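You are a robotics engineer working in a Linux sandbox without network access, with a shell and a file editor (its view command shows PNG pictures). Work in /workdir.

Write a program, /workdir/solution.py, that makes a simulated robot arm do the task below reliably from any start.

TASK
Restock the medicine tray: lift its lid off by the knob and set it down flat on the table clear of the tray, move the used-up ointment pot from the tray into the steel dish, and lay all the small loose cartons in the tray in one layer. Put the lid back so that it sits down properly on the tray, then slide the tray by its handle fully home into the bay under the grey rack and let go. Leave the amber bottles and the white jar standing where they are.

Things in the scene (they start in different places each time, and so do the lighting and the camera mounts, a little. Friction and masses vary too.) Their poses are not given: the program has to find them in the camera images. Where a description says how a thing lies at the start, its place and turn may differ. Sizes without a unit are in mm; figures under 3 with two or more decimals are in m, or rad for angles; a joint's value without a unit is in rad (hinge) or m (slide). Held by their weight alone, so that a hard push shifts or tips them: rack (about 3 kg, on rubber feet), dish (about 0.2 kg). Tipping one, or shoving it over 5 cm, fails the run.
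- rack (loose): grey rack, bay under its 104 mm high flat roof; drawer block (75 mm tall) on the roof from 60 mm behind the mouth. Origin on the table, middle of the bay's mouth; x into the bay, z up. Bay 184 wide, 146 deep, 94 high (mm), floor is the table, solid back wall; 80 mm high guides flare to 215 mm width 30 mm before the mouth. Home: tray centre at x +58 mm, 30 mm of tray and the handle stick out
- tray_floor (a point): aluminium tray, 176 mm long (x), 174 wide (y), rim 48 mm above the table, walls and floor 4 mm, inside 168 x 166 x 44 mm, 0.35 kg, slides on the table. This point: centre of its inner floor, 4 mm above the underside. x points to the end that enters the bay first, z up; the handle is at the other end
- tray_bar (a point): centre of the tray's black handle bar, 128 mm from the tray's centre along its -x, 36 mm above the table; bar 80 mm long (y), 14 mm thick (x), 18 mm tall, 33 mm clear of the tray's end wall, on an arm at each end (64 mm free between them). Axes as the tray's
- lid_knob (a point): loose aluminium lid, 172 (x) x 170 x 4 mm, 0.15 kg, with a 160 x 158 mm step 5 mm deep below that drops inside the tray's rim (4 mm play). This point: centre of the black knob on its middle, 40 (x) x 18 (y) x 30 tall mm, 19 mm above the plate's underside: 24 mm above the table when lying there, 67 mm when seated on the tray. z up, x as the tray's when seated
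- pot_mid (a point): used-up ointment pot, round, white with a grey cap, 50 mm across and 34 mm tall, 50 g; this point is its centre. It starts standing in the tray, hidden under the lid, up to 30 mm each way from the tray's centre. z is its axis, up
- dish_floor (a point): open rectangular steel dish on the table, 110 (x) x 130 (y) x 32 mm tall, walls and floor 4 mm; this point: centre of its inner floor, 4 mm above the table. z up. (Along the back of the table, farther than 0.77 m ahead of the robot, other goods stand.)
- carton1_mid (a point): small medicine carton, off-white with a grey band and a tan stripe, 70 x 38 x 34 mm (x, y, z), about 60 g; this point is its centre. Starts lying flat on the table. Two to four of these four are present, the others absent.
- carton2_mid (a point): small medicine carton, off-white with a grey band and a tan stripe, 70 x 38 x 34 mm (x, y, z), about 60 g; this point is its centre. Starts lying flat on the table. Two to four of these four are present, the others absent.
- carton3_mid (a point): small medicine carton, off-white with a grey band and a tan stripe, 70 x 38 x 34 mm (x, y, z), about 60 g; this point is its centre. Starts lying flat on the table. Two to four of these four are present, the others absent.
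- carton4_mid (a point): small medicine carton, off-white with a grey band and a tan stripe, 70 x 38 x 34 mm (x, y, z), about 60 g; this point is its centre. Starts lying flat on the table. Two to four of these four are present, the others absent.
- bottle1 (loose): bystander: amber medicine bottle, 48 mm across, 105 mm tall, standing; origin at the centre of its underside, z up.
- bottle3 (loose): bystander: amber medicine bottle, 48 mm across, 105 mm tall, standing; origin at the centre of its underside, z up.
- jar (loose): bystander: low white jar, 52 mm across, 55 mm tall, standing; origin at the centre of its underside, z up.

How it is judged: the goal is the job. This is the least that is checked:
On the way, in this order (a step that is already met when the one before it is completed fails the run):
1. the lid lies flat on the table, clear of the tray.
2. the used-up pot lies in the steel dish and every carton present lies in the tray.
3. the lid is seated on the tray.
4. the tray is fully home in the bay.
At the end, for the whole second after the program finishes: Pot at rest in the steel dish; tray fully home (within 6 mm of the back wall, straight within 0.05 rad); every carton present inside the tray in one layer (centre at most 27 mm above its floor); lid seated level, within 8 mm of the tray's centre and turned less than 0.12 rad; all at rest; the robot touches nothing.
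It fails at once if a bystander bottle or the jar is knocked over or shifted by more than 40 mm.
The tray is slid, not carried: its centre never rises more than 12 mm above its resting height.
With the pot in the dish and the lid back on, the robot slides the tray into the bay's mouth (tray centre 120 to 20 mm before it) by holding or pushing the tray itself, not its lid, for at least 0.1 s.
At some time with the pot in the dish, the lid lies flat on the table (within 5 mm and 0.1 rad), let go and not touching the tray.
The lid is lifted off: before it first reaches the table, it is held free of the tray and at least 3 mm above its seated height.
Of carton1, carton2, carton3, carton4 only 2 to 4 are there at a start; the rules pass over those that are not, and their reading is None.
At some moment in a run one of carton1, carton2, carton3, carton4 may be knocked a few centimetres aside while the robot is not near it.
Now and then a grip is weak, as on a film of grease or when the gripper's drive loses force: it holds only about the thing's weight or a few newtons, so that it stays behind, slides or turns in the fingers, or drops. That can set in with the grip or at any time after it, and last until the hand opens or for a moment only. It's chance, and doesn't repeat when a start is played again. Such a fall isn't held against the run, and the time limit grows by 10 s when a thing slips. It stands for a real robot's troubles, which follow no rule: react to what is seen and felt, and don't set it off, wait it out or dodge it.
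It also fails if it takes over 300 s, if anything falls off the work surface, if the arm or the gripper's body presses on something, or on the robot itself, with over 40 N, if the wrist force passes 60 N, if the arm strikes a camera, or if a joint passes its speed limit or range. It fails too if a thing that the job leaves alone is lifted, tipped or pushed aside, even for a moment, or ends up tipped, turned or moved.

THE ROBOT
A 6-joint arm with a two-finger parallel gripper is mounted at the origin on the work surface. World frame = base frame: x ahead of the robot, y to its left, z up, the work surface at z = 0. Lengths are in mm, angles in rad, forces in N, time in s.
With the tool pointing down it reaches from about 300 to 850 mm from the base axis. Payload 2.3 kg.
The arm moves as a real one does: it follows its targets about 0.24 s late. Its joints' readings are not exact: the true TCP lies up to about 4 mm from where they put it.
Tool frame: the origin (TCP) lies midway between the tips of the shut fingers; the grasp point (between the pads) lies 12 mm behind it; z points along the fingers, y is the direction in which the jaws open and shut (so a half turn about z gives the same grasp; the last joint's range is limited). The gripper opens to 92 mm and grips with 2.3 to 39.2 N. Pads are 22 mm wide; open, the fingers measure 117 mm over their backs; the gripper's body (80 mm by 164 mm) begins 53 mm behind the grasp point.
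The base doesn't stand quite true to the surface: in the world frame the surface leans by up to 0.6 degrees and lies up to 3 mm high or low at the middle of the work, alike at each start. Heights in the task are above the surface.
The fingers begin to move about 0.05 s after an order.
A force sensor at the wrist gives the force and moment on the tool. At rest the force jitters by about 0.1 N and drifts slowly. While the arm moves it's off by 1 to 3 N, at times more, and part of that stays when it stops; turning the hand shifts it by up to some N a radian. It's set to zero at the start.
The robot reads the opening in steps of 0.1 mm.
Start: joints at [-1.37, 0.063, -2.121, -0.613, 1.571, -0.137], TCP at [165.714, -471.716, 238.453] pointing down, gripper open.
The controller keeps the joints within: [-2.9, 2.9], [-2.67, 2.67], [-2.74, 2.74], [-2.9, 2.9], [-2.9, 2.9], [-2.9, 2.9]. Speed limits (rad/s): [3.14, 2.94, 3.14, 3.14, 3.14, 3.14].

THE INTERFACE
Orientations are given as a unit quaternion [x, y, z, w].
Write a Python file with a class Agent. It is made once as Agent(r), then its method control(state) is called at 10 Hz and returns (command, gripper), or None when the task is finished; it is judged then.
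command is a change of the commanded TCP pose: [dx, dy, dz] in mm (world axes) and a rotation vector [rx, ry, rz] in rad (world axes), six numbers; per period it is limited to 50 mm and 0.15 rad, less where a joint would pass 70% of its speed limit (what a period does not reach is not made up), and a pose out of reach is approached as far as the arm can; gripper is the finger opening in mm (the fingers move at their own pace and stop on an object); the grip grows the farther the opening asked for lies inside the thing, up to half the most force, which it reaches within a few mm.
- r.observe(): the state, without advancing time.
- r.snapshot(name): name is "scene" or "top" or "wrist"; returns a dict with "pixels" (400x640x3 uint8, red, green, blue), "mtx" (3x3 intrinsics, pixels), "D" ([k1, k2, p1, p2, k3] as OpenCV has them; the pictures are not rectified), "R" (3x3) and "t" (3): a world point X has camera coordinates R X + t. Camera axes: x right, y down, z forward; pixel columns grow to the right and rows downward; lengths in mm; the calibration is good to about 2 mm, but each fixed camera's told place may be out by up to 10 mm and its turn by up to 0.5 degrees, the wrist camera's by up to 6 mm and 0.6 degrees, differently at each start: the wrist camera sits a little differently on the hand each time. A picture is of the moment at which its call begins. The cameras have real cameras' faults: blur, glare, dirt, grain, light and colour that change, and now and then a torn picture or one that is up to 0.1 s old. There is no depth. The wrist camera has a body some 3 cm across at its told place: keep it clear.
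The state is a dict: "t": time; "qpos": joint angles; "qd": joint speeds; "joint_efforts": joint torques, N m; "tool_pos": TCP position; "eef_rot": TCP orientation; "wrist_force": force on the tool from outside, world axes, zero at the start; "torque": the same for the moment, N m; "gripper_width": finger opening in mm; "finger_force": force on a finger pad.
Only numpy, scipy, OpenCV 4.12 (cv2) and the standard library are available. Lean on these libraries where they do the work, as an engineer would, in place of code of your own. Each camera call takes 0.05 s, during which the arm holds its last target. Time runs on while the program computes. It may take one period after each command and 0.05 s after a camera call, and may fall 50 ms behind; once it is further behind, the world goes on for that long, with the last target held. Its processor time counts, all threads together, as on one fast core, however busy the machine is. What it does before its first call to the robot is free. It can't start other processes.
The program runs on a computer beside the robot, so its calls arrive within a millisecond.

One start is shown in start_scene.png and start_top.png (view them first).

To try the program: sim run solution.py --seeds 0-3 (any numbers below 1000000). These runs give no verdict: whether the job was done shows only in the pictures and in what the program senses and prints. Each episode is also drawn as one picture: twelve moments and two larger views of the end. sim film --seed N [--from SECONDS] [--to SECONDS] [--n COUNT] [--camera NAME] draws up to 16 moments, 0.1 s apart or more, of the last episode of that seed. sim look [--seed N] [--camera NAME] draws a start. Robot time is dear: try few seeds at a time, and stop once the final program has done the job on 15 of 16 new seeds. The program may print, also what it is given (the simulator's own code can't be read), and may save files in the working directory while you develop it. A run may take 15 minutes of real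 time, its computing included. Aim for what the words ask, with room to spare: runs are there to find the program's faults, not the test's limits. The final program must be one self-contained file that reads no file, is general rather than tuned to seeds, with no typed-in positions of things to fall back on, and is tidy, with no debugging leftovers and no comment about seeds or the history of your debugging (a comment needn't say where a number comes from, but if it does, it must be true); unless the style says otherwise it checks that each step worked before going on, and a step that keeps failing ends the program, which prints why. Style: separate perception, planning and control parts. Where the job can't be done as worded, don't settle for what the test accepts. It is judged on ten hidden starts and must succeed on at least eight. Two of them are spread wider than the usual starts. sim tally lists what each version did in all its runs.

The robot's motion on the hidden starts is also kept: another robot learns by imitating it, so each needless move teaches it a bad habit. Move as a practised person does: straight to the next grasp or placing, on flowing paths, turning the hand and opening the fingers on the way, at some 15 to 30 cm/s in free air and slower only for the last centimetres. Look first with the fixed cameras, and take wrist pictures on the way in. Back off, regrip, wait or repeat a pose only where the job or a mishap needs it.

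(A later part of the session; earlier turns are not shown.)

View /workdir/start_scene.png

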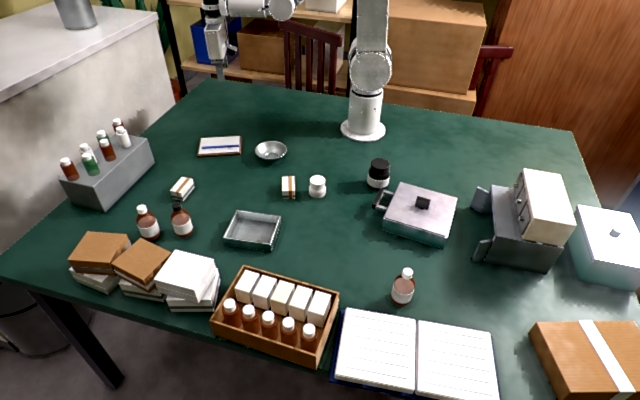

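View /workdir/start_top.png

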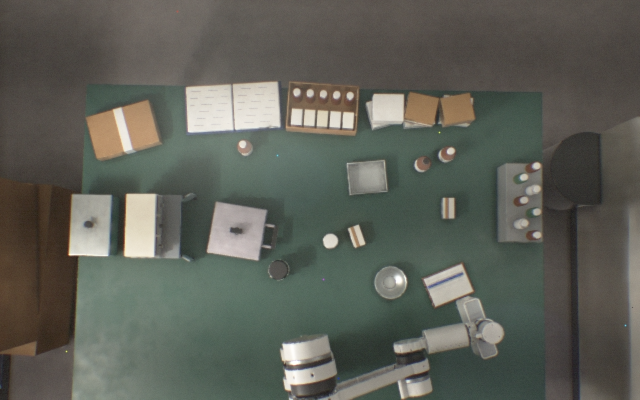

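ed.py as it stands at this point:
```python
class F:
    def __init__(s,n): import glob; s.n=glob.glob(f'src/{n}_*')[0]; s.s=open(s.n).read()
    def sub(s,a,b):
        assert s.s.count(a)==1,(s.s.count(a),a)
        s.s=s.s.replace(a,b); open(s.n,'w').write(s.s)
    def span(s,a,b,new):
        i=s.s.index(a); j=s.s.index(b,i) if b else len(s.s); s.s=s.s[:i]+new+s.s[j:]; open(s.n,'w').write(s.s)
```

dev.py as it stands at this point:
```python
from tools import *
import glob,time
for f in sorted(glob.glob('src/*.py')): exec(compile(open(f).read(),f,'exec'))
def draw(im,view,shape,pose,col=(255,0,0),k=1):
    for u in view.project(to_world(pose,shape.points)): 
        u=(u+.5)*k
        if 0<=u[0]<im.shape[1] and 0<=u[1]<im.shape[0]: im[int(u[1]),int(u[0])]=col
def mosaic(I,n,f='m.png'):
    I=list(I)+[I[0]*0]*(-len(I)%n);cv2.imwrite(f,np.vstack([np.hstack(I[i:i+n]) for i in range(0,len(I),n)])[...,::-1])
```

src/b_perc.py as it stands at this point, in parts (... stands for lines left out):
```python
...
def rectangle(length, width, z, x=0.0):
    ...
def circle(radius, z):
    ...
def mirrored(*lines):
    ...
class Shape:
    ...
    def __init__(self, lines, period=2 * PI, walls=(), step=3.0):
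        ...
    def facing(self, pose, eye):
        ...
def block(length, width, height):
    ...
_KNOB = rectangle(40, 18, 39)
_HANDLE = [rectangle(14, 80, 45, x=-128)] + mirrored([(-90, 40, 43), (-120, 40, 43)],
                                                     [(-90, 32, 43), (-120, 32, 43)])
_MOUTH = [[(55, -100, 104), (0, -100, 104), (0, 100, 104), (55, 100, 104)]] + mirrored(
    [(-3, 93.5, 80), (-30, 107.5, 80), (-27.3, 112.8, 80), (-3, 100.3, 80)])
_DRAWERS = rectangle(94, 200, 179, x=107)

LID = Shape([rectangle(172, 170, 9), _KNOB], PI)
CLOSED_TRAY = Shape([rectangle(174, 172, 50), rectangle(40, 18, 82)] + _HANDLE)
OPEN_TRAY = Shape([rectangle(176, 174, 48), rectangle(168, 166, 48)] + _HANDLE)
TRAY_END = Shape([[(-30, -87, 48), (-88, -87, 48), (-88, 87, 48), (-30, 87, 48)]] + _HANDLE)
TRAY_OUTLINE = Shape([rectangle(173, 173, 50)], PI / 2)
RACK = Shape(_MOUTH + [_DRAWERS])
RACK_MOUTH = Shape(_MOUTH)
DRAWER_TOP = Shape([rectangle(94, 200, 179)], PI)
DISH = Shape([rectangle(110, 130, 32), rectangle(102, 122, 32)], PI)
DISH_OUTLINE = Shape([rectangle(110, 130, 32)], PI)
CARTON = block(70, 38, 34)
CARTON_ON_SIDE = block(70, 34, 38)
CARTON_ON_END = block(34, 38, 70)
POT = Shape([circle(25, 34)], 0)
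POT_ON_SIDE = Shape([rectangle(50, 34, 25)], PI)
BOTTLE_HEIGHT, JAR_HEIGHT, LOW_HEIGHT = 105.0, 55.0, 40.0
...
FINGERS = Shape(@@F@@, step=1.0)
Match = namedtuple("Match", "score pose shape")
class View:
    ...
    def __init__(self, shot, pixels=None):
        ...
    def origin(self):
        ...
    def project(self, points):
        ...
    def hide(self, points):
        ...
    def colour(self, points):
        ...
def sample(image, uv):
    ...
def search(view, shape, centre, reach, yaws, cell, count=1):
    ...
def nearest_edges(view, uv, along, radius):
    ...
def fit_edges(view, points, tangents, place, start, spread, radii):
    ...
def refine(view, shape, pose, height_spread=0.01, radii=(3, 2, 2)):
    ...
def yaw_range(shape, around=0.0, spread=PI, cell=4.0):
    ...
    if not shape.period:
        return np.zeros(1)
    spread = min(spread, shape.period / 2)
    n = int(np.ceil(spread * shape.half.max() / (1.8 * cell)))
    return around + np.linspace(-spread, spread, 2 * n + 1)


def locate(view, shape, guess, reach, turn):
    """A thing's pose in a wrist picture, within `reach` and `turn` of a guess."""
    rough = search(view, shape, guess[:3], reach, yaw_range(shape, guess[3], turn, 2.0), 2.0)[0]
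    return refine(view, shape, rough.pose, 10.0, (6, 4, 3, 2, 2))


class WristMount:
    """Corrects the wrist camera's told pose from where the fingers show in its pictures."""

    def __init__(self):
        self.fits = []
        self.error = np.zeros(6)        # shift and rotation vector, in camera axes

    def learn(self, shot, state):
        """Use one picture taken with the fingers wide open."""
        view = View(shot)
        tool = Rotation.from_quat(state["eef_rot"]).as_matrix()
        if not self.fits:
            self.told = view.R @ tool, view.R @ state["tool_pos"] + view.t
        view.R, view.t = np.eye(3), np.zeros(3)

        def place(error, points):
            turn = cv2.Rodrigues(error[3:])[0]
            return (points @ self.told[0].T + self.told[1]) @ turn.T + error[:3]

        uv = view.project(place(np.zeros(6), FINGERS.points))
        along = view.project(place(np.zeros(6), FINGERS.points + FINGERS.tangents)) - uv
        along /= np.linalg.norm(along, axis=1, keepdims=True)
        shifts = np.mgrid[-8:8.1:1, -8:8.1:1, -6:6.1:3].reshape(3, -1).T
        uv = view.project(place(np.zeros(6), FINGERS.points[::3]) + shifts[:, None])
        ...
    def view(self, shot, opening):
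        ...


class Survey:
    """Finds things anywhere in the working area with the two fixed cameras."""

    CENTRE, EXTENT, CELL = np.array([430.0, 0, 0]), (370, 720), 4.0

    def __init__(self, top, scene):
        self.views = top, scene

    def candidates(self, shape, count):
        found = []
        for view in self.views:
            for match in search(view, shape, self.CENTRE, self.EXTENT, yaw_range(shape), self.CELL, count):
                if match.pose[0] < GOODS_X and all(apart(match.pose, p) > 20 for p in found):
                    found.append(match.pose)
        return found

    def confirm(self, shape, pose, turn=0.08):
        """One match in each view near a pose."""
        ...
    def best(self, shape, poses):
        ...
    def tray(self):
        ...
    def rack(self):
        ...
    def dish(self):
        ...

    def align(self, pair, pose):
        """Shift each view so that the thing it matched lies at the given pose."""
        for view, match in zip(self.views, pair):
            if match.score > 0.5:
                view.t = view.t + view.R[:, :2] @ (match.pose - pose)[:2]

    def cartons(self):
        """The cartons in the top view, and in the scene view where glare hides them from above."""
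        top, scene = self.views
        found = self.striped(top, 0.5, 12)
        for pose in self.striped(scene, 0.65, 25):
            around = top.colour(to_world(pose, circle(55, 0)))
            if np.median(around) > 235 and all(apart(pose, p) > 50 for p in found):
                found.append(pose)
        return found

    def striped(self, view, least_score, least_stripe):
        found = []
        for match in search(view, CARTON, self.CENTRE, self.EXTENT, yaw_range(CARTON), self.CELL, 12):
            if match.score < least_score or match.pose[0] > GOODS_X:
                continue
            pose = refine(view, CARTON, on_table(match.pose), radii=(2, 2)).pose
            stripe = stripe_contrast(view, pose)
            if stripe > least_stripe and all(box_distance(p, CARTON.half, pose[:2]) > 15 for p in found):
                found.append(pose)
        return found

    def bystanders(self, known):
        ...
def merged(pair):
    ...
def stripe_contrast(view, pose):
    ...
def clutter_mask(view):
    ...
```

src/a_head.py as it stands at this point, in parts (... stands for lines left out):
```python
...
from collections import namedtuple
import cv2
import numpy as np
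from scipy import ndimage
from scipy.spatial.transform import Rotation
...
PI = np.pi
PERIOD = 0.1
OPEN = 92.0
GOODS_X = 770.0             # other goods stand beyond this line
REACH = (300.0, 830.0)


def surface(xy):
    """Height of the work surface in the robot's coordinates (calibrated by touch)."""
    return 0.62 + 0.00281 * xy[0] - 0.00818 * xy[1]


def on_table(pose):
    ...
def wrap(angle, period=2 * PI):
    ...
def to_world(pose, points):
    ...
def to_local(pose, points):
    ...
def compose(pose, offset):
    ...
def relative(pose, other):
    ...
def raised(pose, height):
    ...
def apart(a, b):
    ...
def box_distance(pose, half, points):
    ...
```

```bash
cd /workdir; python3 - <<'E'
from ed import F
f=F('b')
f.sub('top, 0.5, 12','top, 0.6, 17')
f.sub('self.CELL, 12)','self.CELL, 14)')
f.span('def locate(','class WristMount','''def locate(view, shape, guess, reach, turn):
    """A thing's pose in a wrist picture, within `reach` and `turn` of a guess."""
    rough = search(view, shape, guess[:3], reach, yaw_range(shape, guess[3], turn, 2.0), 2.0)[0]
    return refine(view, shape, rough.pose, 10.0, (6, 4, 3, 2, 2))


def refine_tilted(view, shape, pose):
    """Like refine, for a thing that may lean. The pose is the level one with the same middle."""
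    middle = np.array([0, 0, 20.0])

    def place(x, points):
        return to_world(x[:4], (points - middle) @ cv2.Rodrigues(np.r_[x[4:], 0])[0].T + middle)

    x, support, seen = fit_edges(view, *shape.facing(pose, view.origin), place, np.r_[pose, 0, 0],
                                 [20, 20, 30, 0.3, 0.3, 0.3], (14, 10, 7, 5, 3, 2, 2))
    return Match(support * min(1.0, seen / 0.55), x[:4], shape)


def at_height(view, match, z):
    """A match's pose, moved along the line of sight to a height that is known better."""
    ray = match.pose[:3] + [0, 0, match.shape.height] - view.origin
    return match.pose + np.r_[ray * (z - match.pose[2]) / ray[2], 0]


''')
f.sub('''    def __init__(self, top, scene):
        self.views = top, scene
''','''    def __init__(self, top, scene):
        self.views = top, scene

    def renew(self, *pictures):
        """Go on with newer pictures (top, and maybe scene), keeping the alignment."""
        fresh = [View(dict(mtx=v.K, D=v.D, R=v.R, t=v.t), p) for v, p in zip(self.views, pictures)]
        self.views = (*fresh, *self.views[len(fresh):])
''')
f.sub('''        for pose in self.striped(scene, 0.65, 25):
            around = top.colour(to_world(pose, circle(55, 0)))
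            if np.median(around) > 235 and all(apart(pose, p) > 50 for p in found):
                found.append(pose)
''','''        for pose in self.striped(scene, 0.65, 25) if thorough else []:
            around = top.colour(to_world(pose, circle(55, 0)))
            if np.median(around) > 225 and all(apart(pose, p) > 50 for p in found):
                found.append(pose)
''')
f.sub('def cartons(self):','def cartons(self, thorough=True):')
f.sub('TRAY_OUTLINE =','HANDLE = Shape(_HANDLE)\nTRAY_OUTLINE =')
E
cat > src/c_plan.py <<'E'
# ======================================================================================
# Planning
# ======================================================================================

TRAY_HALF, TRAY_INSIDE = np.array([88.0, 87.0]), np.array([84.0, 83.0])
DISH_HALF = np.array([55.0, 65.0])
FLOOR = 4.0                 # of the tray and of the dish
LID_SEAT = 43.0             # height of the seated lid's underside
HOME_X = 58.0

# offset: the hand's pose in the thing's frame; width: the thing's size between the pads
Grasp = namedtuple("Grasp", "offset width opening cost")


class Thing:
    """Something to be moved. `level`: it lies flat on a support of known height."""

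    def __init__(self, name, shapes, pose):
        self.name, self.shapes, self.shape = name, shapes, shapes[0]
        self.pose, self.level = pose, True


def loose_carton(pose):
    return Thing("carton", (CARTON, CARTON_ON_SIDE, CARTON_ON_END), pose)


def solid(pose, half, height, x=0.0, y=0.0, radius=0.0):
    """An upright rounded box, as a row: x, y, yaw, half x, half y, radius, top."""
    return [*to_world(pose, [x, y]), pose[3], *half, radius, pose[2] + height]


def rim(pose, half, height):
    a, b = half
    return ([solid(pose, (2, b), height, x=s * (a - 2)) for s in (-1, 1)]
            + [solid(pose, (a, 2), height, y=s * (b - 2)) for s in (-1, 1)])


def distances(points, solids):
    """Horizontal distances (..., solids) of points (..., 2 or 3) from solids."""
    x, y, yaw, a, b, radius, _ = solids.T.astype(np.float32)
    points = np.asarray(points, np.float32)
    dx, dy = points[..., 0, None] - x, points[..., 1, None] - y
    u = np.abs(dx * np.cos(yaw) + dy * np.sin(yaw)) - a
    v = np.abs(dy * np.cos(yaw) - dx * np.sin(yaw)) - b
    return np.sqrt(np.maximum(u, 0) ** 2 + np.maximum(v, 0) ** 2) + np.minimum(np.maximum(u, v), 0) - radius


def nearby(solids, points, distance):
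    return solids[distances(np.atleast_2d(points), solids).min(0) < distance]


def clearance(points, solids):
    """The least gap, sideways or above, between points (..., n, 3) and solids."""
    gaps = np.maximum(distances(points, solids), points[..., 2, None] - solids[:, 6])
    return gaps.min(axis=(-1, -2), initial=200.0)


def slab(half, z, step=20.0):
    axes = [np.linspace(-h, h, int(np.ceil(2 * h / step)) + 1) for h in half]
    return np.stack(np.meshgrid(*axes, [z]), -1).reshape(-1, 3)


_BODY = np.vstack([slab((40, 82), 65, 16), slab((15, 15), 135, 30) + [70, 17, 0]])


def hand_points(opening):
    """The undersides of the fingers, the gripper's body and the camera, in the hand's frame."""
    fingers = [(x, side * (opening / 2 + y), z) for x in (-11, 0, 11) for side in (-1, 1)
               for y, z in ((0, 0), (5, 0), (10, 0), (13, 25))]
    return np.vstack([fingers, _BODY])


class World:
    """What is known of the things on the table."""

    def __init__(self, tray, rack, dish, cartons):
        self.tray = Thing("tray", (CLOSED_TRAY,), tray)
        self.lid = Thing("lid", (LID,), raised(tray, LID_SEAT))
        self.pot = Thing("pot", (POT, POT_ON_SIDE), raised(tray, FLOOR))
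        self.cartons = [loose_carton(p) for p in cartons]
        self.packed = []
        self.rack, self.dish = rack, dish
        self.bystanders = np.zeros((0, 4))

    def footprints(self, without=None):
        """(pose, half size) of each known thing."""
        tray = self.tray.pose
        fixed = [(tray, TRAY_HALF), (compose(tray, [-112, 0, 0, 0]), (24, 40)),
                 (compose(self.rack, [75, 0, 0, 0]), (110, 113)), (self.dish, DISH_HALF)]
        return fixed + [(t.pose, t.shape.half) for t in self.movables(without)]

    def movables(self, without=None):
        return [t for t in (self.lid, self.pot, *self.cartons, *self.packed) if t is not without]

    def standing_solids(self):
        """The bystanders and the bay's guides."""
        rows = [solid(self.rack, (0, 0), 80, x, side * y, 3.5) for side in (-1, 1)
                for x, y in ((-28, 110), (-19, 105), (-10, 100.5), (0, 95.5))]
        for x, y, radius, height in self.bystanders:
            pose = on_table([x, y, 0, 0])
            if height == BOTTLE_HEIGHT and radius < 28.5:       # a bottle, with a narrower neck
                rows.append(solid(pose, (0, 0), height, radius=18))
                height = 75
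            rows.append(solid(pose, (0, 0), height, radius=radius))
        return rows

    def solids(self, without=None):
        rows = self.standing_solids() + rim(self.dish, DISH_HALF, 32) + rim(self.tray.pose, TRAY_HALF, 48)
        rows += [solid(self.rack, (77, 100), 104, x=77), solid(self.rack, (55, 100), 179, x=100)]
        rows += [solid(t.pose, t.shape.half, t.shape.height) for t in self.movables(without)]
        if without is not self.lid:
            rows.append(solid(self.lid.pose, (20, 9), 39))
        if without is not self.tray:
            rows.append(solid(self.tray.pose, (24, 40), 45, x=-111))
        return np.array(rows)

    def supports(self, thing, pose):
        """The heights at which a thing can lie flat at a place."""
        table = surface(pose)
        if box_distance(self.tray.pose, TRAY_HALF, pose[:2]) < 0:
            return [table + (LID_SEAT if thing is self.lid else FLOOR)]
        if box_distance(self.dish, DISH_HALF, pose[:2]) < 0:
            return [table + FLOOR]
        if thing is not self.lid and box_distance(self.lid.pose, LID.half, pose[:2]) < 0:
            return [self.lid.pose[2] + LID.height]
        return [table]

    def holds(self, container, half, thing):
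        """Whether a thing lies flat on the floor of the tray or the dish."""
        reach = -min(thing.shape.half) + 4
        return thing.level and box_distance(container, half, thing.pose[:2]) < reach


def feasible_yaw(pose, near):
    """The hand's yaw, by whole turns, nearest to `near` within the last joint's range, or None."""
    bearing = np.arctan2(pose[1], pose[0]) - 0.14
    yaws = [y for y in near + wrap(pose[3] - near) + 2 * PI * np.arange(-1, 2) if abs(y - bearing) < 2.65]
    return min(yaws, key=lambda y: abs(y - near), default=None)


def grasps_for(thing):
    shape = thing.shape
    if shape is CLOSED_TRAY:        # across the ends of the handle bar, so that the body clears the rack
        return [Grasp(np.array([-128, 0, 27, 0]), 80, OPEN, 0)]
    if shape is LID:
        return [Grasp(np.array([0, 0, 17, yaw]), 18, 46, cost) for yaw, cost in ((0, 0), (PI, 20))]
    if shape is POT:
        return [Grasp(np.array([0, 0, 11, yaw]), 50, opening, cost)
                for yaw in np.arange(16) * PI / 8 for opening, cost in ((72, 0), (62, 2))]
    if shape is POT_ON_SIDE:
        return [Grasp(np.array([0, 0, 13, k * PI / 2]), *((34, 62, 0), (50, 74, 2))[k % 2]) for k in range(4)]
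    width = 2 * shape.half[1]
    across = [Grasp(np.array([x, 0, 11, yaw]), width, width + extra, cost + abs(x) * 0.3)
              for yaw in (0, PI) for x in (0, -9, 9, -18, 18) for extra, cost in ((24, 0), (14, 2))]
    return across + [Grasp(np.array([0, 0, 11, yaw]), 70, 86, 8) for yaw in (-PI / 2, PI / 2)]


def choose_grasp(world, thing, hand_yaw):
    """The grasp with room for the hand and little turning: (grasp, hand pose, clearance)."""
    solids = nearby(world.solids(thing), thing.pose, 130)
    options = []
    for grasp in grasps_for(thing):
        hand = compose(thing.pose, grasp.offset)
        yaw = feasible_yaw(hand, hand_yaw)
        if yaw is not None:
            hand[3] = yaw
            room = clearance(to_world(hand, hand_points(grasp.opening)), solids)
            merit = min(room, 14) + 3 * min(room, 7) - grasp.cost - 2 * abs(yaw - hand_yaw)
            options.append((merit, grasp, hand, room))
    if not options:
        raise Failure(f"the hand cannot be turned to take the {thing.name}")
    return max(options, key=lambda o: o[0])[1:]


def choose_lid_place(world):
    """A free patch of table near the tray."""
    tray = world.tray.pose
    solids = nearby(world.solids(world.lid), tray, 620)
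    centres = np.stack(np.meshgrid(np.arange(120, GOODS_X - 95, 15), tray[1] + np.arange(-450, 451, 15)), -1)
    centres = centres.reshape(-1, 2)
    radius = np.linalg.norm(centres, axis=1)
    centres = centres[(radius > REACH[0] + 30) & (radius < REACH[1] - 70) & (np.abs(centres[:, 1]) < 560)]
    centres = centres[distances(centres, solids).min(1) > 92]
    solids = nearby(solids, centres, 160) if len(centres) else solids
    outline = np.array([p for p in slab(LID.half, 0) if box_distance(np.zeros(4), LID.half, p[:2]) > -1])
    best = (-np.inf, None)
    for turn in (0, -0.3, 0.3):
        points = centres[:, None] + to_world([0, 0, 0, tray[3] + turn], outline[:, :2])
        for centre, room in zip(centres, distances(points, solids).min(axis=(1, 2), initial=99)):
            merit = 12 * min(room, 28) - apart(centre, tray) - 80 * abs(turn)
            if room > 6 and merit > best[0]:
                best = merit, on_table([*centre, 0, tray[3] + turn])
    if best[1] is None:
        raise Failure("there is no room on the table for the lid")
    return best[1]


def choose_dish_place(world, grasp, hand_yaw):
    """The pot's pose in the dish, turned so that the opening hand has room."""
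    solids = nearby(world.solids(world.pot), world.dish, 150)
    points = hand_points(grasp.width + 14)

    def merit(hand):
        room = clearance(to_world(hand, points), solids)
        return min(room, 14) - 2 * abs(hand[3] - hand_yaw) - 0.2 * apart(hand, world.dish)

    bearing = np.arctan2(world.dish[1], world.dish[0])
    hands = [np.r_[to_world(world.dish, [0, y, FLOOR + grasp.offset[2]]), bearing + turn]
             for y in (0, -15, 15) for turn in np.linspace(-2.2, 2.2, 23)]
    return compose(max(hands, key=merit), relative(grasp.offset, np.zeros(4)))


RELEASE_GAP = 9.0           # how much wider than a carton the fingers open in the tray


def choose_slot(world, carton, grasps, hand_yaw):
    """A carton's pose in the tray, leaving room for the ones to come and for the fingers.

    `grasps` lists this carton's grasp and then those expected for the others. The
    layout with the widest gaps is sought one carton at a time from random starts.
    """
    tray = world.tray.pose
    grid = np.mgrid[-60:61:6, -60:61:6, 0:2].reshape(3, -1).T
    turned = grid[:, 2:] == 1
    inside = (TRAY_INSIDE - np.abs(grid[:, :2]) - np.where(turned, CARTON.half[::-1], CARTON.half)).min(1) > 3
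    centres, turned = grid[inside, :2].astype(np.float32), turned[inside]

    def oriented(half):
        return np.where(turned, half[::-1], half).astype(np.float32)

    def finger_half(grasp):
        across = (grasp.width + RELEASE_GAP) / 2 + 11
        return oriented((across, 11) if grasp.width > 60 else (11 + abs(grasp.offset[0]), across))

    def gaps(half, other_centres, other_half):
        return np.maximum(*(np.abs(centres[:, k, None] - other_centres[:, k])
                            - half[:, k, None] - other_half[:, k] for k in (0, 1)))

    def crowding(gap):
        return np.exp(-np.maximum(gap, -30) / 3)

    body, fingers = oriented(CARTON.half), [finger_half(g) for g in grasps]
    own = [sum(crowding(TRAY_INSIDE - np.abs(centres) - h).sum(1) for h in (body, f)) for f in fingers]
    for other in world.packed:
        pose = relative(tray, other.pose)
        half = np.abs(to_world([0, 0, 0, pose[3]], other.shape.half * [[1, 1], [1, -1]])).max(0)
        for cost, f in zip(own, fingers):
            cost += sum(crowding(gaps(h, pose[None, :2], half[None])[:, 0]) for h in (body, f))

    yaws = np.zeros(len(centres))
    tall = nearby(world.solids(carton), tray, 170)
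    tall = tall[tall[:, 6] > 65]
    for k in (0, 1):
        rows = turned[:, 0] == k
        hands = [compose(compose(tray, [0, 0, FLOOR, k * PI / 2 + flip]), grasps[0].offset) for flip in (0, PI)]
        hands = [np.r_[h[:3], y] for h in hands if (y := feasible_yaw(h, hand_yaw)) is not None]
        hand = min(hands, key=lambda h: abs(h[3] - hand_yaw))
        shifts = to_world([0, 0, 0, tray[3]], np.c_[centres[rows], np.zeros(rows.sum())])
        room = clearance(to_world(hand, _BODY) + shifts[:, None], tall)
        own[0][rows] += crowding(room - 4) + 0.08 * abs(hand[3] - hand_yaw)
        yaws[rows] = hand[3] - grasps[0].offset[3]

    between = crowding(gaps(body, centres, body))
    after = [between + crowding(gaps(f, centres, body)) for f in fingers]       # [later slot, earlier slot]
    n = len(grasps)
    slots = np.random.default_rng(0).integers(len(centres), size=(n, 200))
    for _ in range(5):
        for i in range(n):
            cost = own[i] + sum(after[i].T[slots[j]] if j < i else after[j][slots[j]] for j in range(n) if j != i)
            slots[i] = cost.argmin(-1)
    total = sum(own[i][slots[i]] + sum(after[i][slots[i], slots[j]] for j in range(i)) for i in range(n))
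    slot = slots[0, total.argmin()]
    return np.r_[to_world(tray, [*centres[slot], FLOOR]), yaws[slot]]


def route(start, goal, points, solids):
    """Hand poses along the way, each at the least height that takes `points` over the solids."""
    count = int(max(apart(start, goal) / 14, abs(goal[3] - start[3]) / 0.15)) + 3
    path = np.linspace(start, goal, count)
    radius = np.linalg.norm(path[:, :2], axis=1, keepdims=True)
    path[:, :2] *= np.maximum(min(REACH[0] + 20, radius[0, 0], radius[-1, 0]) / radius, 1)
    for pose in path:
        close = nearby(solids, pose, 150)
        beneath = distances(to_world(pose, points), close) < 14
        pose[2] = np.max((close[:, 6] - points[:, 2:] + 12) * beneath, initial=0)
    return path


def slide_path(world, short):
    """Tray poses that line it up with the bay and end `short` of home."""
    start = relative(world.rack, world.tray.pose)
    end = HOME_X - short
    lined_up = min(max(-TRAY_HALF[0] - 22, start[0] + 15), end)
    solids = nearby(np.array(world.standing_solids()), world.tray.pose, 260)
    solids = solids[solids[:, 6] > LOW_HEIGHT + 8]
    outline = np.vstack([slab(TRAY_HALF, 0, 12), hand_points(80) + [-128, 0, 27]])
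    t = np.linspace(0, 1, 16)[:, None]
    best = (-np.inf, None)
    for cost, first, second in ((0, (0.2, 0.4), 0.5), (1, (0, 0.6), 0.1), (1, (0.6, 0), 0.6), (3, (1, 0), 0.7)):
        ahead, aligned = (3 * t * (1 - t) ** 2 * first + 3 * t * t * (1 - t) * (second, 1) + t ** 3).T
        local = np.c_[start[0] + ahead * (lined_up - start[0]), start[1] * (1 - aligned),
                      np.full(len(t), start[2]), start[3] * (1 - aligned)]
        path = [on_table(compose(world.rack, p)) for p in (*local, np.array([end, 0, 0, 0]))]
        room = clearance(np.array([to_world(p, outline) for p in path[1:-1]]), solids).min()
        if min(room, 12) - cost > best[0]:
            best = min(room, 12) - cost, path
    return best[1]


E
cat > src/d_ctrl.py <<'E'
# ======================================================================================
# Control
# ======================================================================================

SPEED, ACCELERATION = 270.0, 650.0
TURN_LENGTH = 230.0         # a radian of turning takes as long as this much travel


class Stroke:
    """One smooth movement along a path. Strokes that overlap in time add up, and so blend."""

    def __init__(self, path, speed=SPEED, start=0.0):
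        path = np.asarray(path, float)
        self.path, self.start = path - path[0], start
        steps = np.diff(path, axis=0)
        swing = np.diff(np.arctan2(path[:, 1], path[:, 0]))
        lengths = np.max([np.linalg.norm(steps[:, :3], axis=1), TURN_LENGTH * np.abs(steps[:, 3]),
                          0.65 * TURN_LENGTH * np.abs(steps[:, 3] - swing)], axis=0) + 1e-6
        self.marks = np.r_[0, np.cumsum(lengths)] / lengths.sum()
        self.ramp = min(speed / ACCELERATION, np.sqrt(lengths.sum() / ACCELERATION))
        self.duration = lengths.sum() / (self.ramp * ACCELERATION) + self.ramp

    @property
    def end(self):
        return self.start + self.duration

    def progress(self, clock):
        def covered(t):
            rising = np.clip(t, 0, self.ramp)
            return (rising - self.ramp / PI * np.sin(PI * rising / self.ramp)) / 2 + np.maximum(t - self.ramp, 0)

        t, braking = clock - self.start, self.duration - self.ramp
        return (covered(t) - covered(t - braking)) / braking

    def offset(self, clock):
        return np.array([np.interp(self.progress(clock), self.marks, column) for column in self.path.T])


class Arm:
    """Turns strokes into commands, and keeps what the robot last reported."""

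    def __init__(self, state):
        self.state = state
        self.sent = np.zeros(4)
        self.sent = self.base = self.pose
        self.strokes, self.clock, self.opening = [], 0.0, OPEN

    @property
    def pose(self):
        x = Rotation.from_quat(self.state["eef_rot"]).as_matrix()[:, 0]
        return np.r_[self.state["tool_pos"], self.sent[3] + wrap(np.arctan2(x[1], x[0]) - self.sent[3])]

    @property
    def force(self):
        return np.array(self.state["wrist_force"])

    @property
    def width(self):
        return self.state["gripper_width"]

    @property
    def goal(self):
        return self.base + sum(s.path[-1] for s in self.strokes)

    def time_left(self, sideways=False):
        ends = [s.end for s in self.strokes if not sideways or np.abs(s.path[-1] * [1, 1, 0, 60]).max() > 1.5]
        return max(ends, default=self.clock) - self.clock

    def arrived(self, tolerance=1.0):
        return not self.strokes and np.abs((self.pose - self.goal) * [1, 1, 1, 60]).max() < tolerance

    def add(self, *strokes):
        for stroke in strokes:
            stroke.start += self.clock
            self.strokes.append(stroke)

    def move(self, goal, speed=SPEED, delay=0.0):
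        self.add(Stroke([self.goal, goal], speed, delay))

    def travel(self, path, height, cruise=0.0, linger=0.0):
        """Rise, cross and sink to `height` in one arc that stays above `path`."""
        start = self.goal
        cruise = max(cruise, path[:, 2].max() + 6, start[2], height)
        rise = Stroke([start, raised(start, cruise - start[2])])
        cross = Stroke(path * [1, 1, 0, 1])
        sink = Stroke([start, raised(start, height - cruise)], 160)

        def too_low(first, last):
            t = np.arange(cross.start, cross.end, 0.03)
            s = cross.progress(t)
            z = start[2] + rise.offset(t)[2] + sink.offset(t)[2]
            away = np.minimum(s, 1 - s) * max(apart(path[0], path[-1]), 90 * abs(cross.path[-1, 3])) > 1.5
            return (away & (s >= first) & (s <= last) & (z < np.interp(s, cross.marks, path[:, 2]))).any()

        sink.start = 1e3
        while cross.start < rise.end and too_low(0, 1):
            cross.start += 0.04
        sink.start = max(cross.end + linger - sink.duration, rise.end - 0.15, 0)
        while sink.start < cross.end and too_low(0, 1):
            sink.start += 0.04
        self.add(rise, cross, sink)

    def lower(self, z, gentle=6.0, speed=35.0):
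        """Flow from the present movement into a descent whose last part is slow."""
        delay = max(self.time_left(sideways=True) - 0.12, self.time_left() - 0.25, 0)
        self.move(np.r_[self.goal[:2], min(z + gentle, self.goal[2]), self.goal[3]], 140, delay)
        self.move(np.r_[self.goal[:2], z, self.goal[3]], speed, max(self.time_left() - 0.12, delay))

    def halt(self, back=(0, 0, 0)):
        """Drop all movement and stay where the arm is, less a step back."""
        self.base, self.strokes = self.pose + np.r_[back, 0], []

    def command(self):
        self.clock += PERIOD
        self.base = self.base + sum(s.path[-1] for s in self.strokes if s.end <= self.clock)
        self.strokes = [s for s in self.strokes if s.end > self.clock]
        step = self.base + sum(s.offset(self.clock) for s in self.strokes) - self.sent
        last_joint = step[3] - (self.sent[0] * step[1] - self.sent[1] * step[0]) / (self.sent[:2] ** 2).sum()
        step /= max(1, np.linalg.norm(step[:3]) / 42, abs(step[3]) / 0.145, abs(last_joint) / 0.2)
        self.sent = self.sent + step
        return [*step[:3], 0.0, 0.0, step[3]], float(self.opening)


E
cat > src/e_job.py <<'E'
# ======================================================================================
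# The job. Each step is a generator that yields once per control period.
# ======================================================================================

TRIES = 5
BUMP_FORCE, TOUCH_FORCE = 18.0, 5.0


class Agent:
    def __init__(self, r):
        self.robot = r
        self.arm = self.world = self.survey = self.rest_pose = None
        self.mount = WristMount()
        self.held = self.grasp = None       # the thing in the hand, and how it is held
        self.lost = None                    # a thing whose pose is in doubt after a mishap
        self.job = self.run()

    def control(self, state):
        self.arm = self.arm or Arm(state)
        self.arm.state = state
        try:
            next(self.job)
        except StopIteration:
            print("Done: the tray is restocked and home.")
            return None
        except Failure as reason:
            print(f"Stopped: {reason}.")
            return None
        return self.arm.command()

    def run(self):
        self.look_over_table()
        yield from self.attempt("lift the lid off", self.lift_lid_off)
        yield from self.attempt("move the pot to the dish", self.move_pot)
        while self.world.cartons:
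            yield from self.attempt("pack a carton", self.pack_carton, self.next_carton())
        yield from self.attempt("put the lid back", self.put_lid_back)
        yield from self.attempt("slide the tray home", self.slide_tray_home)

    def attempt(self, what, step, *args):
        for _ in range(TRIES):
            try:
                if self.lost:
                    yield from self.recover()
                return (yield from step(*args))
            except Mishap as mishap:
                print(f"{self.arm.state['t']:.1f} s, trying to {what}: {mishap}.")
                self.lost = mishap.thing or self.held or self.lost or self.world.tray
                self.arm.halt()
        raise Failure(f"could not {what} in {TRIES} tries")

    # ---- Steps -----------------------------------------------------------------------

    def lift_lid_off(self):
        world, lid = self.world, self.world.lid
        first_sight = lid.pose
        yield from self.take(lid)
        if apart(first_sight, world.tray.pose) == 0:
            self.anchor(lid.pose - first_sight)
        yield from self.put(self.lid_place, 46)
        corners = to_world(lid.pose, slab(LID.half, 0)[:, :2])
        if not lid.level or box_distance(world.tray.pose, TRAY_HALF, corners).min() < 2:
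            raise Mishap("it does not lie flat and clear of the tray", lid)

    def move_pot(self):
        world, pot = self.world, self.world.pot
        if world.holds(world.dish, DISH_HALF, pot):
            return
        yield from self.take(pot, watch_tray=world.holds(world.tray.pose, TRAY_HALF, pot))
        self.update_cartons()
        yield from self.put(choose_dish_place(world, self.grasp, self.arm.goal[3]), self.grasp.width + 14)
        if not world.holds(world.dish, DISH_HALF, pot):
            raise Mishap("it does not lie in the dish", pot)

    def next_carton(self):
        """The nearest carton, unless the hand has more room at another."""
        def merit(carton):
            room = choose_grasp(self.world, carton, self.arm.goal[3])[2]
            return 100 * min(room, 6) - apart(carton.pose, self.arm.goal)

        return max(self.world.cartons, key=merit)

    def pack_carton(self, carton):
        world = self.world
        if carton.shape is CARTON_ON_END:
            yield from self.topple(carton)
        if not world.holds(world.tray.pose, TRAY_INSIDE, carton):
            yield from self.take(carton)
            later = [choose_grasp(world, c, c.pose[3])[0] for c in world.cartons if c is not carton]
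            slot = choose_slot(world, carton, [self.grasp] + later[:3], self.arm.goal[3])
            yield from self.put(slot, self.arm.width + RELEASE_GAP)
            if not world.holds(world.tray.pose, TRAY_INSIDE, carton):
                raise Mishap("it does not lie flat in the tray", carton)
        world.cartons.remove(carton)
        world.packed.append(carton)
        self.update_cartons()

    def lid_seated(self):
        lid = self.world.lid
        off = relative(self.world.tray.pose, lid.pose)
        return lid.level and np.abs(off[:2]).max() < 5.5 and abs(wrap(off[3], PI)) < 0.06

    def put_lid_back(self):
        world, lid = self.world, self.world.lid
        if self.lid_seated():
            return
        yield from self.take(lid)
        seat = raised(world.tray.pose, LID_SEAT)
        seat[3] = lid.pose[3] + wrap(seat[3] - lid.pose[3], PI)
        yield from self.put(seat, 46)
        if not self.lid_seated():
            raise Mishap("it does not sit down on the tray", lid)

    def slide_tray_home(self):
        arm, world, tray = self.arm, self.world, self.world.tray
        yield from self.take(tray)
        for _ in range(TRIES):
            if (yield from self.slide()):
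                break
            print(f"{arm.state['t']:.1f} s: the handle slipped in the fingers; gripping it again.")
            yield from self.let_go(OPEN)
            grasp, hand, _ = choose_grasp(world, tray, arm.goal[3])
            arm.move(hand, 100)
            yield from self.until(arm.arrived)
            yield from self.close_on(tray, grasp)
        yield from self.let_go(OPEN)
        arm.move(raised(arm.goal, 95))
        yield from self.until(lambda: arm.arrived(3))
        view = self.wrist_view()
        mouth, end = locate(view, RACK_MOUTH, world.rack, 14, 0.04), locate(view, HANDLE, tray.pose, 14, 0.02)
        if min(mouth.score, end.score) > 0.45:
            world.rack = at_height(view, mouth, world.rack[2])
            bar = to_world(at_height(view, end, tray.pose[2]), [-128, 0])
            gap = HOME_X - 128 - to_local(world.rack, bar)[0]
        else:
            gap = HOME_X - to_local(world.rack, tray.pose[:2])[0] - 3
        if gap > 4:
            raise Mishap(f"it stopped {gap:.0f} mm short of the back wall", tray)

    def slide(self):
        """Slide the held tray until it touches the back wall. False if the handle slips."""
        arm, world, tray = self.arm, self.world, self.world.tray
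        inward = to_world([0, 0, 0, world.rack[3]], [1.0, 0, 0])
        across = np.cross([0, 0, 1], inward)
        short = min(6.0, HOME_X - to_local(world.rack, tray.pose[:2])[0])
        path = np.array([compose(p, self.grasp.offset) for p in slide_path(world, short)])
        arm.add(Stroke(path, 110))
        arm.move(arm.goal + np.r_[(short + 12) * inward, 0], 7, max(arm.time_left() - 0.1, 0))
        drags, slips = [], 0
        while not arm.arrived():
            yield
            self.tray_moved(compose(arm.pose, relative(self.grasp.offset, np.zeros(4))))
            gap = HOME_X - to_local(world.rack, tray.pose[:2])[0]
            drags.append(-arm.force @ inward)
            excess = drags[-1] - np.median(drags[-12:])
            if gap < 14 and (excess > 4 or drags[-1] > 12):
                arm.halt(-0.6 * inward)
                return True
            if np.linalg.norm(arm.force[:2]) > BUMP_FORCE:
                raise Mishap("it jammed on the way", tray)
            give = np.array([arm.force @ across, arm.force[2]])
            give = np.clip(0.05 * (give - np.clip(give, -3, 3)), -0.4, 0.4) * [2, 0.3]
            arm.base = arm.base + np.r_[give[0] * across[:2], give[1], 0]
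            if gap > 8:
                view = self.wrist_view()
                match = locate(view, TRAY_END, tray.pose, 30, 0.06)
                seen = at_height(view, match, tray.pose[2])
                slips = slips + 1 if match.score > 0.4 and apart(seen, tray.pose) > 5 else 0
                if slips == 2:
                    arm.halt()
                    yield from self.until(arm.arrived, 1.5)
                    self.sight_tray(TRAY_END, seen, 30)
                    return False
        return True

    def tray_moved(self, pose):
        """Update the tray's pose, and with it what it carries."""
        world = self.world
        pose = on_table(pose)
        for thing in world.packed + [world.lid] * bool(self.lid_seated()):
            thing.pose = compose(pose, relative(world.tray.pose, thing.pose))
        world.tray.pose = pose

    # ---- Handling --------------------------------------------------------------------

    def tick(self):
        """Let one period pass, watching for a bump or a lost grip."""
        yield
        if self.held:
            self.held.pose = compose(self.arm.pose, relative(self.grasp.offset, np.zeros(4)))
            if self.arm.width < self.grasp.width - 7:
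                raise Mishap(f"the {self.held.name} slipped out of the fingers")
        if np.linalg.norm(self.arm.force) > BUMP_FORCE and self.arm.strokes:
            raise Mishap("the hand bumped into something")

    def until(self, condition, patience=12.0):
        for _ in range(round(patience / PERIOD)):
            if condition():
                return
            yield from self.tick()

    def travel(self, goal, cruise=0.0, linger=0.0):
        """Set off for a hand pose, or for as near above it as the things around allow."""
        points = hand_points(max(self.arm.opening, self.arm.width))
        if self.held:
            load = to_local(self.grasp.offset, slab(self.held.shape.half, 0))
            points = np.vstack([points, load])
        path = route(self.arm.goal, goal, points, self.world.solids(self.held))
        self.arm.travel(path, max(goal[2], path[-1, 2]), cruise, linger)

    def take(self, thing, watch_tray=False):
        """Go to a thing, steering by wrist pictures on the way in, and grip it."""
        arm, world = self.arm, self.world
        grasp, hand, _ = choose_grasp(world, thing, arm.goal[3])
        if not REACH[0] - 30 < np.hypot(*hand[:2]) < REACH[1] + 20:
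            raise Failure(f"the {thing.name} is out of reach")
        start = arm.goal
        self.travel(raised(hand, 55), cruise=hand[2] + min(55 + 0.25 * apart(start, hand), 115), linger=0.3)
        yield from self.until(lambda: apart(arm.pose, start) > 5 or arm.time_left() < 0.5)
        arm.opening = grasp.opening
        yield from self.until(lambda: apart(arm.pose, hand) < 110 and arm.time_left(sideways=True) < 0.5)

        sightings, rims, misses, descending = [], [], 0, False
        while not descending or arm.sent[2] > hand[2] + 40:
            view = self.wrist_view()
            wide = misses >= 1 and not sightings
            pose = self.sight(view, thing, 10 if len(sightings) > 1 else 70 if wide else 40 if watch_tray else 24)
            if watch_tray and (match := locate(view, OPEN_TRAY, world.tray.pose, 12, 0.03)).score > 0.45:
                rims.append(at_height(view, match, world.tray.pose[2]))
            if pose is not None:
                sightings.append(pose)
                steady = len(sightings) > 1 and min(apart(pose, p) for p in sightings[-3:-1]) < 2.5
                if steady or not descending:
                    thing.pose = pose
                    if descending:
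                        hand = compose(pose, grasp.offset)
                        hand[3] = arm.goal[3] + wrap(hand[3] - arm.goal[3])
                    else:
                        grasp, hand, _ = choose_grasp(world, thing, arm.goal[3])
                    arm.opening = grasp.opening
                    arm.move(np.r_[hand[:2], arm.goal[2], hand[3]], 200)
                if steady and not descending:
                    arm.lower(hand[2])
                    descending = True
            elif apart(arm.pose, hand) < 30:
                misses += 1
            if not descending and misses + len(sightings) > 10:
                raise Mishap(f"the {thing.name} is not where it was seen", thing)
            yield from self.tick()
        if rims:
            world.tray.pose = np.median(rims[-3:], axis=0)
        if (yield from self.touch_down(2.5)):
            raise Mishap(f"the fingers struck something on the way to the {thing.name}", thing)
        yield from self.close_on(thing, grasp)

    def touch_down(self, tolerance):
        """See a descent through. True if something stopped it early."""
        arm = self.arm
        forces = [arm.force[2]]
        while not arm.arrived(tolerance) and len(forces) < 80:
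            yield
            if self.held and arm.width < self.grasp.width - 7:
                raise Mishap(f"the {self.held.name} slipped out of the fingers")
            if arm.force[2] - np.median(forces[-6:]) > TOUCH_FORCE:
                early = arm.pose[2] > arm.goal[2] + 2
                arm.halt([0, 0, 1.0])
                return early
            forces.append(arm.force[2])
        return False

    def close_on(self, thing, grasp):
        arm = self.arm
        arm.opening = max(grasp.width - 14, 0)
        for _ in range(20):
            before = arm.width
            yield
            if before - arm.width < 1 and (arm.width < grasp.width + 4 or arm.state["finger_force"] > 8):
                break
        if abs(arm.width - grasp.width) > 6:
            raise Mishap(f"the fingers did not close properly on the {thing.name}", thing)
        in_hand = relative(arm.pose, thing.pose)
        in_hand[1] = 0                                  # the jaws centre it and square it up
        in_hand[3] = -grasp.offset[3]
        self.held, self.grasp = thing, grasp._replace(offset=relative(in_hand, np.zeros(4)), width=arm.width)
        thing.pose = compose(arm.pose, in_hand)

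    def put(self, target, opening):
        """Carry the held thing to a pose, let go just above its support, and see how it lies."""
        arm, thing = self.arm, self.held
        gripped = self.sight_in_hand()
        hand = compose(target, self.grasp.offset)
        yaw = feasible_yaw(hand, arm.goal[3])
        if yaw is None:
            raise Mishap(f"the hand cannot be turned to set the {thing.name} down")
        hand[3] = yaw
        self.travel(raised(hand, 18))
        yield from self.until(lambda: arm.time_left() < 0.45)
        carried = self.sight_in_hand()
        slid = carried.pose - gripped.pose
        sure = thing.level and carried.score > 0.6 * gripped.score
        if sure and min(carried.score, gripped.score) > 0.3 and (abs(slid[0]) > 2.5 or abs(slid[2]) > 4):
            print(f"{arm.state['t']:.1f} s: the {thing.name} has slid in the fingers; allowing for it.")
            hand = compose(hand, [-slid[0], 0, 0, 0])
            arm.move(np.r_[hand[:2], arm.goal[2:]])
            arm.lower(hand[2], 6 + max(-slid[2], 0), 10)
        elif sure:
            arm.lower(hand[2] + 1.3)
        else:
            arm.lower(hand[2] - (0 if thing.level else 4), 22, 10)
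        early = yield from self.touch_down(0.8)
        yield from self.let_go(opening)
        thing.pose, thing.level = target, True
        if early:
            raise Mishap(f"the {thing.name} touched down early", thing)
        for _ in range(3):
            pose = self.sight(self.wrist_view(), thing, 10, least_score=0.3)
            if pose is not None:
                thing.pose = pose
                return
            yield
        raise Mishap(f"the {thing.name} is not where it was put", thing)

    def let_go(self, opening):
        self.held = None
        self.arm.opening = min(opening, OPEN)
        free = min(self.arm.opening - 2.5, self.arm.width + 10)
        yield from self.until(lambda: self.arm.width > free, 1.0)

    # ---- Looking ---------------------------------------------------------------------

    def fixed_picture(self, name, count):
        shots = [self.robot.snapshot(name) for _ in range(count)]
        return shots[0], np.mean([s["pixels"] for s in shots], axis=0, dtype=np.float32)

    def wrist_view(self):
        self.arm.state = self.robot.observe()
        return self.mount.view(self.robot.snapshot("wrist"), self.arm.width)

    def look_over_table(self):
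        self.rest_pose = self.arm.pose
        for _ in range(3):
            self.mount.learn(self.robot.snapshot("wrist"), self.arm.state)
        for _ in range(TRIES):
            survey = self.survey = Survey(*(View(*self.fixed_picture(name, 3)) for name in ("top", "scene")))
            pair = survey.tray()
            survey.align(pair, merged(pair).pose)
            found = dict(tray=merged(pair), rack=merged(survey.rack()), dish=merged(survey.dish()))
            cartons = survey.cartons()
            missing = [name for name, match in found.items() if match.score < 0.4] + ["cartons"] * (not cartons)
            if not missing:
                self.world = World(*(on_table(match.pose) for match in found.values()), cartons)
                self.world.bystanders = np.array(survey.bystanders(self.world.footprints())).reshape(-1, 4)
                self.lid_place = choose_lid_place(self.world)
                return
        raise Failure(f"could not find the {' or the '.join(missing)}")

    def anchor(self, error):
        """Shift all that the fixed cameras saw by the error that the wrist camera found in it."""
        world, shift = self.world, error * [1, 1, 0, 0]
        for thing in (world.tray, world.pot, *world.cartons):
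            thing.pose = thing.pose + shift
        world.rack, world.dish, self.lid_place = world.rack + shift, world.dish + shift, self.lid_place + shift
        world.bystanders += shift
        for view in self.survey.views:
            view.t = view.t - view.R @ shift[:3]

    def update_cartons(self):
        """Follow the loose cartons in a new top picture: one may have been knocked aside."""
        world = self.world
        self.survey.renew(self.fixed_picture("top", 1)[1])
        seen = [p for p in self.survey.cartons(thorough=False)
                if box_distance(world.tray.pose, TRAY_HALF, p[:2]) > 10 and apart(p, self.arm.pose) > 130]
        unseen = [c for c in world.cartons if all(apart(c.pose, p) > 12 for p in seen)]
        for pose in [p for p in seen if all(apart(c.pose, p) > 12 for c in world.cartons)]:
            carton = min(unseen, key=lambda c: apart(c.pose, pose), default=None)
            if carton and apart(carton.pose, pose) < 150:
                carton.pose = pose
                unseen.remove(carton)
            elif len(world.cartons) + len(world.packed) < 4:
                world.cartons.append(loose_carton(pose))
                world.bystanders = world.bystanders[box_distance(pose, CARTON.half, world.bystanders[:, :2]) > 5]

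    def sight(self, view, thing, reach, least_score=0.5):
        """A thing's pose from a wrist picture, or None."""
        turn = PI if reach > 50 and thing.name == "carton" else 8 / thing.shape.half.max()
        match = locate(view, thing.shape, thing.pose, reach, turn)
        if not thing.level:
            match = refine_tilted(view, thing.shape, thing.pose)
        if match.score < least_score or abs(match.pose[2] - thing.pose[2]) > 16 or self.taken(thing, match.pose):
            return None
        pose = at_height(view, match, thing.pose[2])
        pose[3] = thing.pose[3] + (wrap(pose[3] - thing.pose[3], thing.shape.period) if thing.shape.period else 0)
        return pose

    def taken(self, thing, pose):
        """Whether a look-alike of a pot or carton is known to be at this pose."""
        world = self.world
        if thing in (world.lid, world.tray):
            return False
        others = [t.pose for t in world.movables(thing) if abs(t.pose[2] - pose[2]) < 18]
        return any(apart(p, pose) < 18 for p in [*others, *world.bystanders[world.bystanders[:, 3] > LOW_HEIGHT]])

    def sight_in_hand(self):
        """The held thing's match, with its pose in the hand's frame."""
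        view = self.wrist_view()
        guess = compose(self.arm.pose, relative(self.grasp.offset, np.zeros(4)))
        match = locate(view, self.held.shape, guess, 12, 0.0)
        return match._replace(pose=relative(self.arm.pose, match.pose))

    def sight_tray(self, shape, guess, reach):
        view = self.wrist_view()
        match = locate(view, shape, guess, reach, 0.15)
        if match.score > 0.45:
            self.tray_moved(at_height(view, match, guess[2]))

    # ---- Recovery --------------------------------------------------------------------

    def recover(self):
        """Let go, and find again the thing that a mishap has put in doubt."""
        arm, world, thing = self.arm, self.world, self.lost
        yield from self.let_go(max(arm.opening, arm.width + (RELEASE_GAP if arm.opening < arm.width else 0)))
        yield from self.look_down_on(thing.pose, thing)
        if thing is world.tray:
            self.sight_tray(CLOSED_TRAY if self.lid_seated() else OPEN_TRAY, thing.pose, 40)
        elif not (yield from self.spot(thing, thing.pose)):
            for place in (yield from self.new_clutter(thing)):
                yield from self.look_down_on(place, thing)
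                if (yield from self.spot(thing, place)):
                    break
            else:
                raise Mishap(f"the {thing.name} cannot be found", thing)
        self.lost = None

    def look_down_on(self, place, thing):
        bearing = np.arctan2(place[1], place[0])
        yaw = np.clip(self.arm.goal[3], bearing - 2.5, bearing + 2.3)
        xy = to_world([*place[:2], 0, yaw], [-25, 0])
        xy *= np.clip(np.hypot(*xy), REACH[0], REACH[1] - 60) / np.hypot(*xy)
        self.travel(np.r_[xy, 200 if thing.shape.half.max() > 50 else 150, yaw])
        yield from self.until(lambda: self.arm.pose[2] > 120)
        self.arm.opening = OPEN
        yield from self.until(lambda: self.arm.arrived(3))

    def spot(self, thing, place):
        """Search the wrist picture for a thing lying any way up, and see that it is at rest."""
        before = None
        for _ in range(8):
            view, matches = self.wrist_view(), []
            for shape in thing.shapes:
                for height in (3, 40):
                    centre = np.r_[place[:2], surface(place) + height]
                    for rough in search(view, shape, centre, 130, yaw_range(shape, cell=3.0), 3.0, 4):
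                        if rough.score > 0.25 and not self.taken(thing, rough.pose):
                            tilted = refine_tilted(view, shape, rough.pose)
                            matches += [refine(view, shape, rough.pose, 10.0, (6, 4, 3, 2, 2)),
                                        tilted._replace(score=tilted.score - 0.1)]
            best = max((m for m in matches if not self.taken(thing, m.pose) and -8 < m.pose[2] - surface(m.pose) < 70),
                       key=lambda m: m.score, default=None)
            if best is None or best.score < 0.52:
                return False
            if before and apart(before.pose, best.pose) < 2:
                support = self.world.supports(thing, best.pose)[0]
                thing.shape, thing.level = best.shape, abs(best.pose[2] - support - 2) < (4 if best.shape is LID else 9)
                pose = at_height(view, best, support) if thing.level else best.pose
                if thing is self.world.lid:
                    pose[3] = self.world.tray.pose[3] + wrap(pose[3] - self.world.tray.pose[3], PI)
                elif apart(pose, self.world.tray.pose) < 130:
                    self.sight_tray(OPEN_TRAY, self.world.tray.pose, 15)
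                thing.pose = pose
                return True
            before = best
            yield
        return False

    def new_clutter(self, thing):
        """Move out of the fixed cameras' way and list the places where something new lies."""
        self.travel(self.rest_pose)
        yield from self.until(lambda: self.arm.arrived(10))
        self.survey.renew(*(self.fixed_picture(name, 3)[1] for name in ("top", "scene")))
        old = self.world.bystanders
        places = [np.array([x, y]) for x, y, radius, _ in self.survey.bystanders(self.world.footprints(thing))
                  if radius > 12 and x < GOODS_X and REACH[0] - 30 < np.hypot(x, y) < REACH[1]
                  and (np.hypot(old[:, 0] - x, old[:, 1] - y) > old[:, 2] + 8).all()]
        places = sorted(places, key=lambda p: apart(p, thing.pose))[:3]
        return places + [self.world.tray.pose, self.world.dish]

    def topple(self, carton):
        """Push over a carton that has fallen on its end, towards the side with most room."""
        arm = self.arm
        solids = self.world.solids(carton)
        pushes = [compose(carton.pose, [0, 0, 0, k * PI / 2]) for k in range(4)]
        push = max(pushes, key=lambda p: clearance(to_world(p, np.vstack(
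            [slab((35, 19), 10) + [55, 0, 0], slab((14, 14), 56) - [42, 0, 0]])), solids))
        bearing = np.arctan2(push[1], push[0])
        start, end = (np.r_[to_world(push, [x, 0, 56]), bearing + wrap(push[3] - bearing, PI / 2)] for x in (-42, 12))
        arm.opening = 0
        self.travel(start)
        arm.lower(start[2])
        arm.move(end, 80, arm.time_left())
        yield from self.until(arm.arrived)
        carton.pose, self.lost = compose(push, [50, 0, 0, 0]), carton
        yield from self.recover()
        if carton.shape is CARTON_ON_END:
            raise Mishap("it still stands on its end", carton)
E
python3 - <<'E'
from ed import F
f=F('a')
f.sub('def surface(','''class Failure(Exception):
    """The job cannot go on."""


class Mishap(Exception):
    """A step went wrong and is worth another try. `thing` may have moved."""

    def __init__(self, message, thing=None):
        super().__init__(message)
        self.thing = thing


def surface(''')
F('e').sub('self.survey = self.rest_pose = None','self.survey = self.rest_pose = self.lid_place = None')
E
cat > dbg_tail.py <<'E'

import pickle as _pk, time as _tm
np.set_printoptions(precision=2,suppress=True,linewidth=200)
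_A=Agent; _L=dict(st=[],loc=[],pics=[],ev=[]); _loc=locate
def locate(view,shape,guess,reach,turn):
    m=_loc(view,shape,guess,reach,turn)
    n=[k for k,v in globals().items() if v is shape][0]
    _L['loc'].append((len(_L['pics'])-1,n,np.array(guess),reach,m.score,m.pose.copy(),at_height(view,m,guess[2])))
    return m
class Agent(_A):
    def wrist_view(s):
        v=super().wrist_view(); _L['pics'].append((s.arm.state['t'],s.arm.pose,dict(pixels=v.pixels.astype('u1'),mtx=v.K,D=v.D,R=v.R,t=v.t),v.visible>0)); return v
    def control(s,st):
        t=_tm.process_time()
        try: c=super().control(st)
        except Exception:
            import traceback; print(traceback.format_exc()); c=None
        if c is not None: c=fault(s,c)
        _L['st'].append((st,s.arm.sent.copy(),s.arm.opening,_tm.process_time()-t,s.held and s.held.name))
        if c is None:
            w=s.world
            print('packed',[relative(w.tray.pose,t.pose)[[0,1,3]] for t in w.packed],'lid',relative(w.tray.pose,w.lid.pose),'tray',relative(w.rack,w.tray.pose))
            _pk.dump(_L,open('data/run.pkl','wb'))
        return c
def fault(s,c): return c
E
cat > go.sh <<'E'
cat src/*.py > solution.py; cat solution.py dbg_tail.py $EXTRA > dbg.py
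for s in "$@"; do sim run dbg.py --seeds $s | grep -v '^1 run\|printed:' | sed 's/(forces.*limit)//'; mv data/run.pkl data/run$s.pkl; done
E
cat > show.py <<'E'
from dev import *
import sys
np.set_printoptions(precision=1)
L=pickle.load(open(f'data/run{sys.argv[1]}.pkl','rb'));mode=sys.argv[2];a,b=(float(x) for x in (sys.argv[3:5] or (0,999)))
if mode=='loc':
    for i,n,g,r,sc,p,q in L['loc']:
        t,h=L['pics'][i][:2]
        if a<=t<=b: print(f'{t:.2f} {n} r{r} {sc:.2f} at {q[:2]} {q[3]:.3f} dz {p[2]-g[2]:.1f} d {(q-g)[:2]} hand {to_local(h,q[:3]).round()}')
if mode=='st':
    for st,c,o,cpu,h in L['st']:
        if a<=st['t']<=b: print(f"{st['t']:.2f}",c,st['tool_pos'],st['wrist_force'],f"w{st['gripper_width']:.1f}/{o:.0f} f{st['finger_force']:.1f} cpu{cpu:.2f}",h)
if mode=='pic':
    I=[]
    for i,(t,h,c,vis) in enumerate(L['pics']):
        if not a<=t<=b: continue
        im=c['pixels'].copy();v=View(c);im[~vis]//=2
        for j,n,g,r,sc,p,q in L['loc']:
            if j==i:
                for u in v.project(to_world(p,globals()[n].facing(p,v.origin)[0])): cv2.circle(im,(int(u[0]),int(u[1])),1,(255,0,0),-1)
        cv2.putText(im,f'{t:.2f}',(5,25),0,.9,(255,0,255),2);I.append(cv2.resize(im,None,fx=.7,fy=.7,interpolation=cv2.INTER_AREA))
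    k=int(sys.argv[5]) if len(sys.argv)>5 else 20
    mosaic([I[j] for j in sorted(set(np.linspace(0,len(I)-1,k).astype(int)))],4)
E
sh go.sh 1; python3 show.py 1 loc
```

```text
seed 1: stopped at 47.20 s: the program stopped with an error, or used up its computing time (47.2 s, 0.45 s of it while the program computed)
  peaks : {'wrist_N': 12.12, 'joint_speed': 0.36}
    Traceback (most recent call last):
      File "/workdir/dbg.py", line 1479, in control
        _pk.dump(_L,open('data/run.pkl','wb'))
        ~~~~~~~~^^^^^^^^^^^^^^^^^^^^^^^^^^^^^^
    OSError: [Errno 27] File too large
    13.7 s: the pot has slid in the fingers; allowing for it.
    21.0 s: the carton has slid in the fingers; allowing for it.
    29.0 s: the carton has slid in the fingers; allowing for it.
    Done: the tray is restocked and home.
    packed [array([-33.51,  39.07,  -3.13]), array([ 22.28, -25.93,   3.  ])] lid [ 0.78  1.77 43.    0.02] tray [55.73 -5.64 -0.38  0.  ]
seed 1 drawn, picture: /workdir/pics/film_30_1.png
Traceback (most recent call last):
  File "/workdir/show.py", line 4, in <module>
    L=pickle.load(open(f'data/run{sys.argv[1]}.pkl','rb'));mode=sys.argv[2];a,b=(float(x) for x in (sys.argv[3:5] or (0,999)))
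_pickle.UnpicklingError: pickle data was truncated
```

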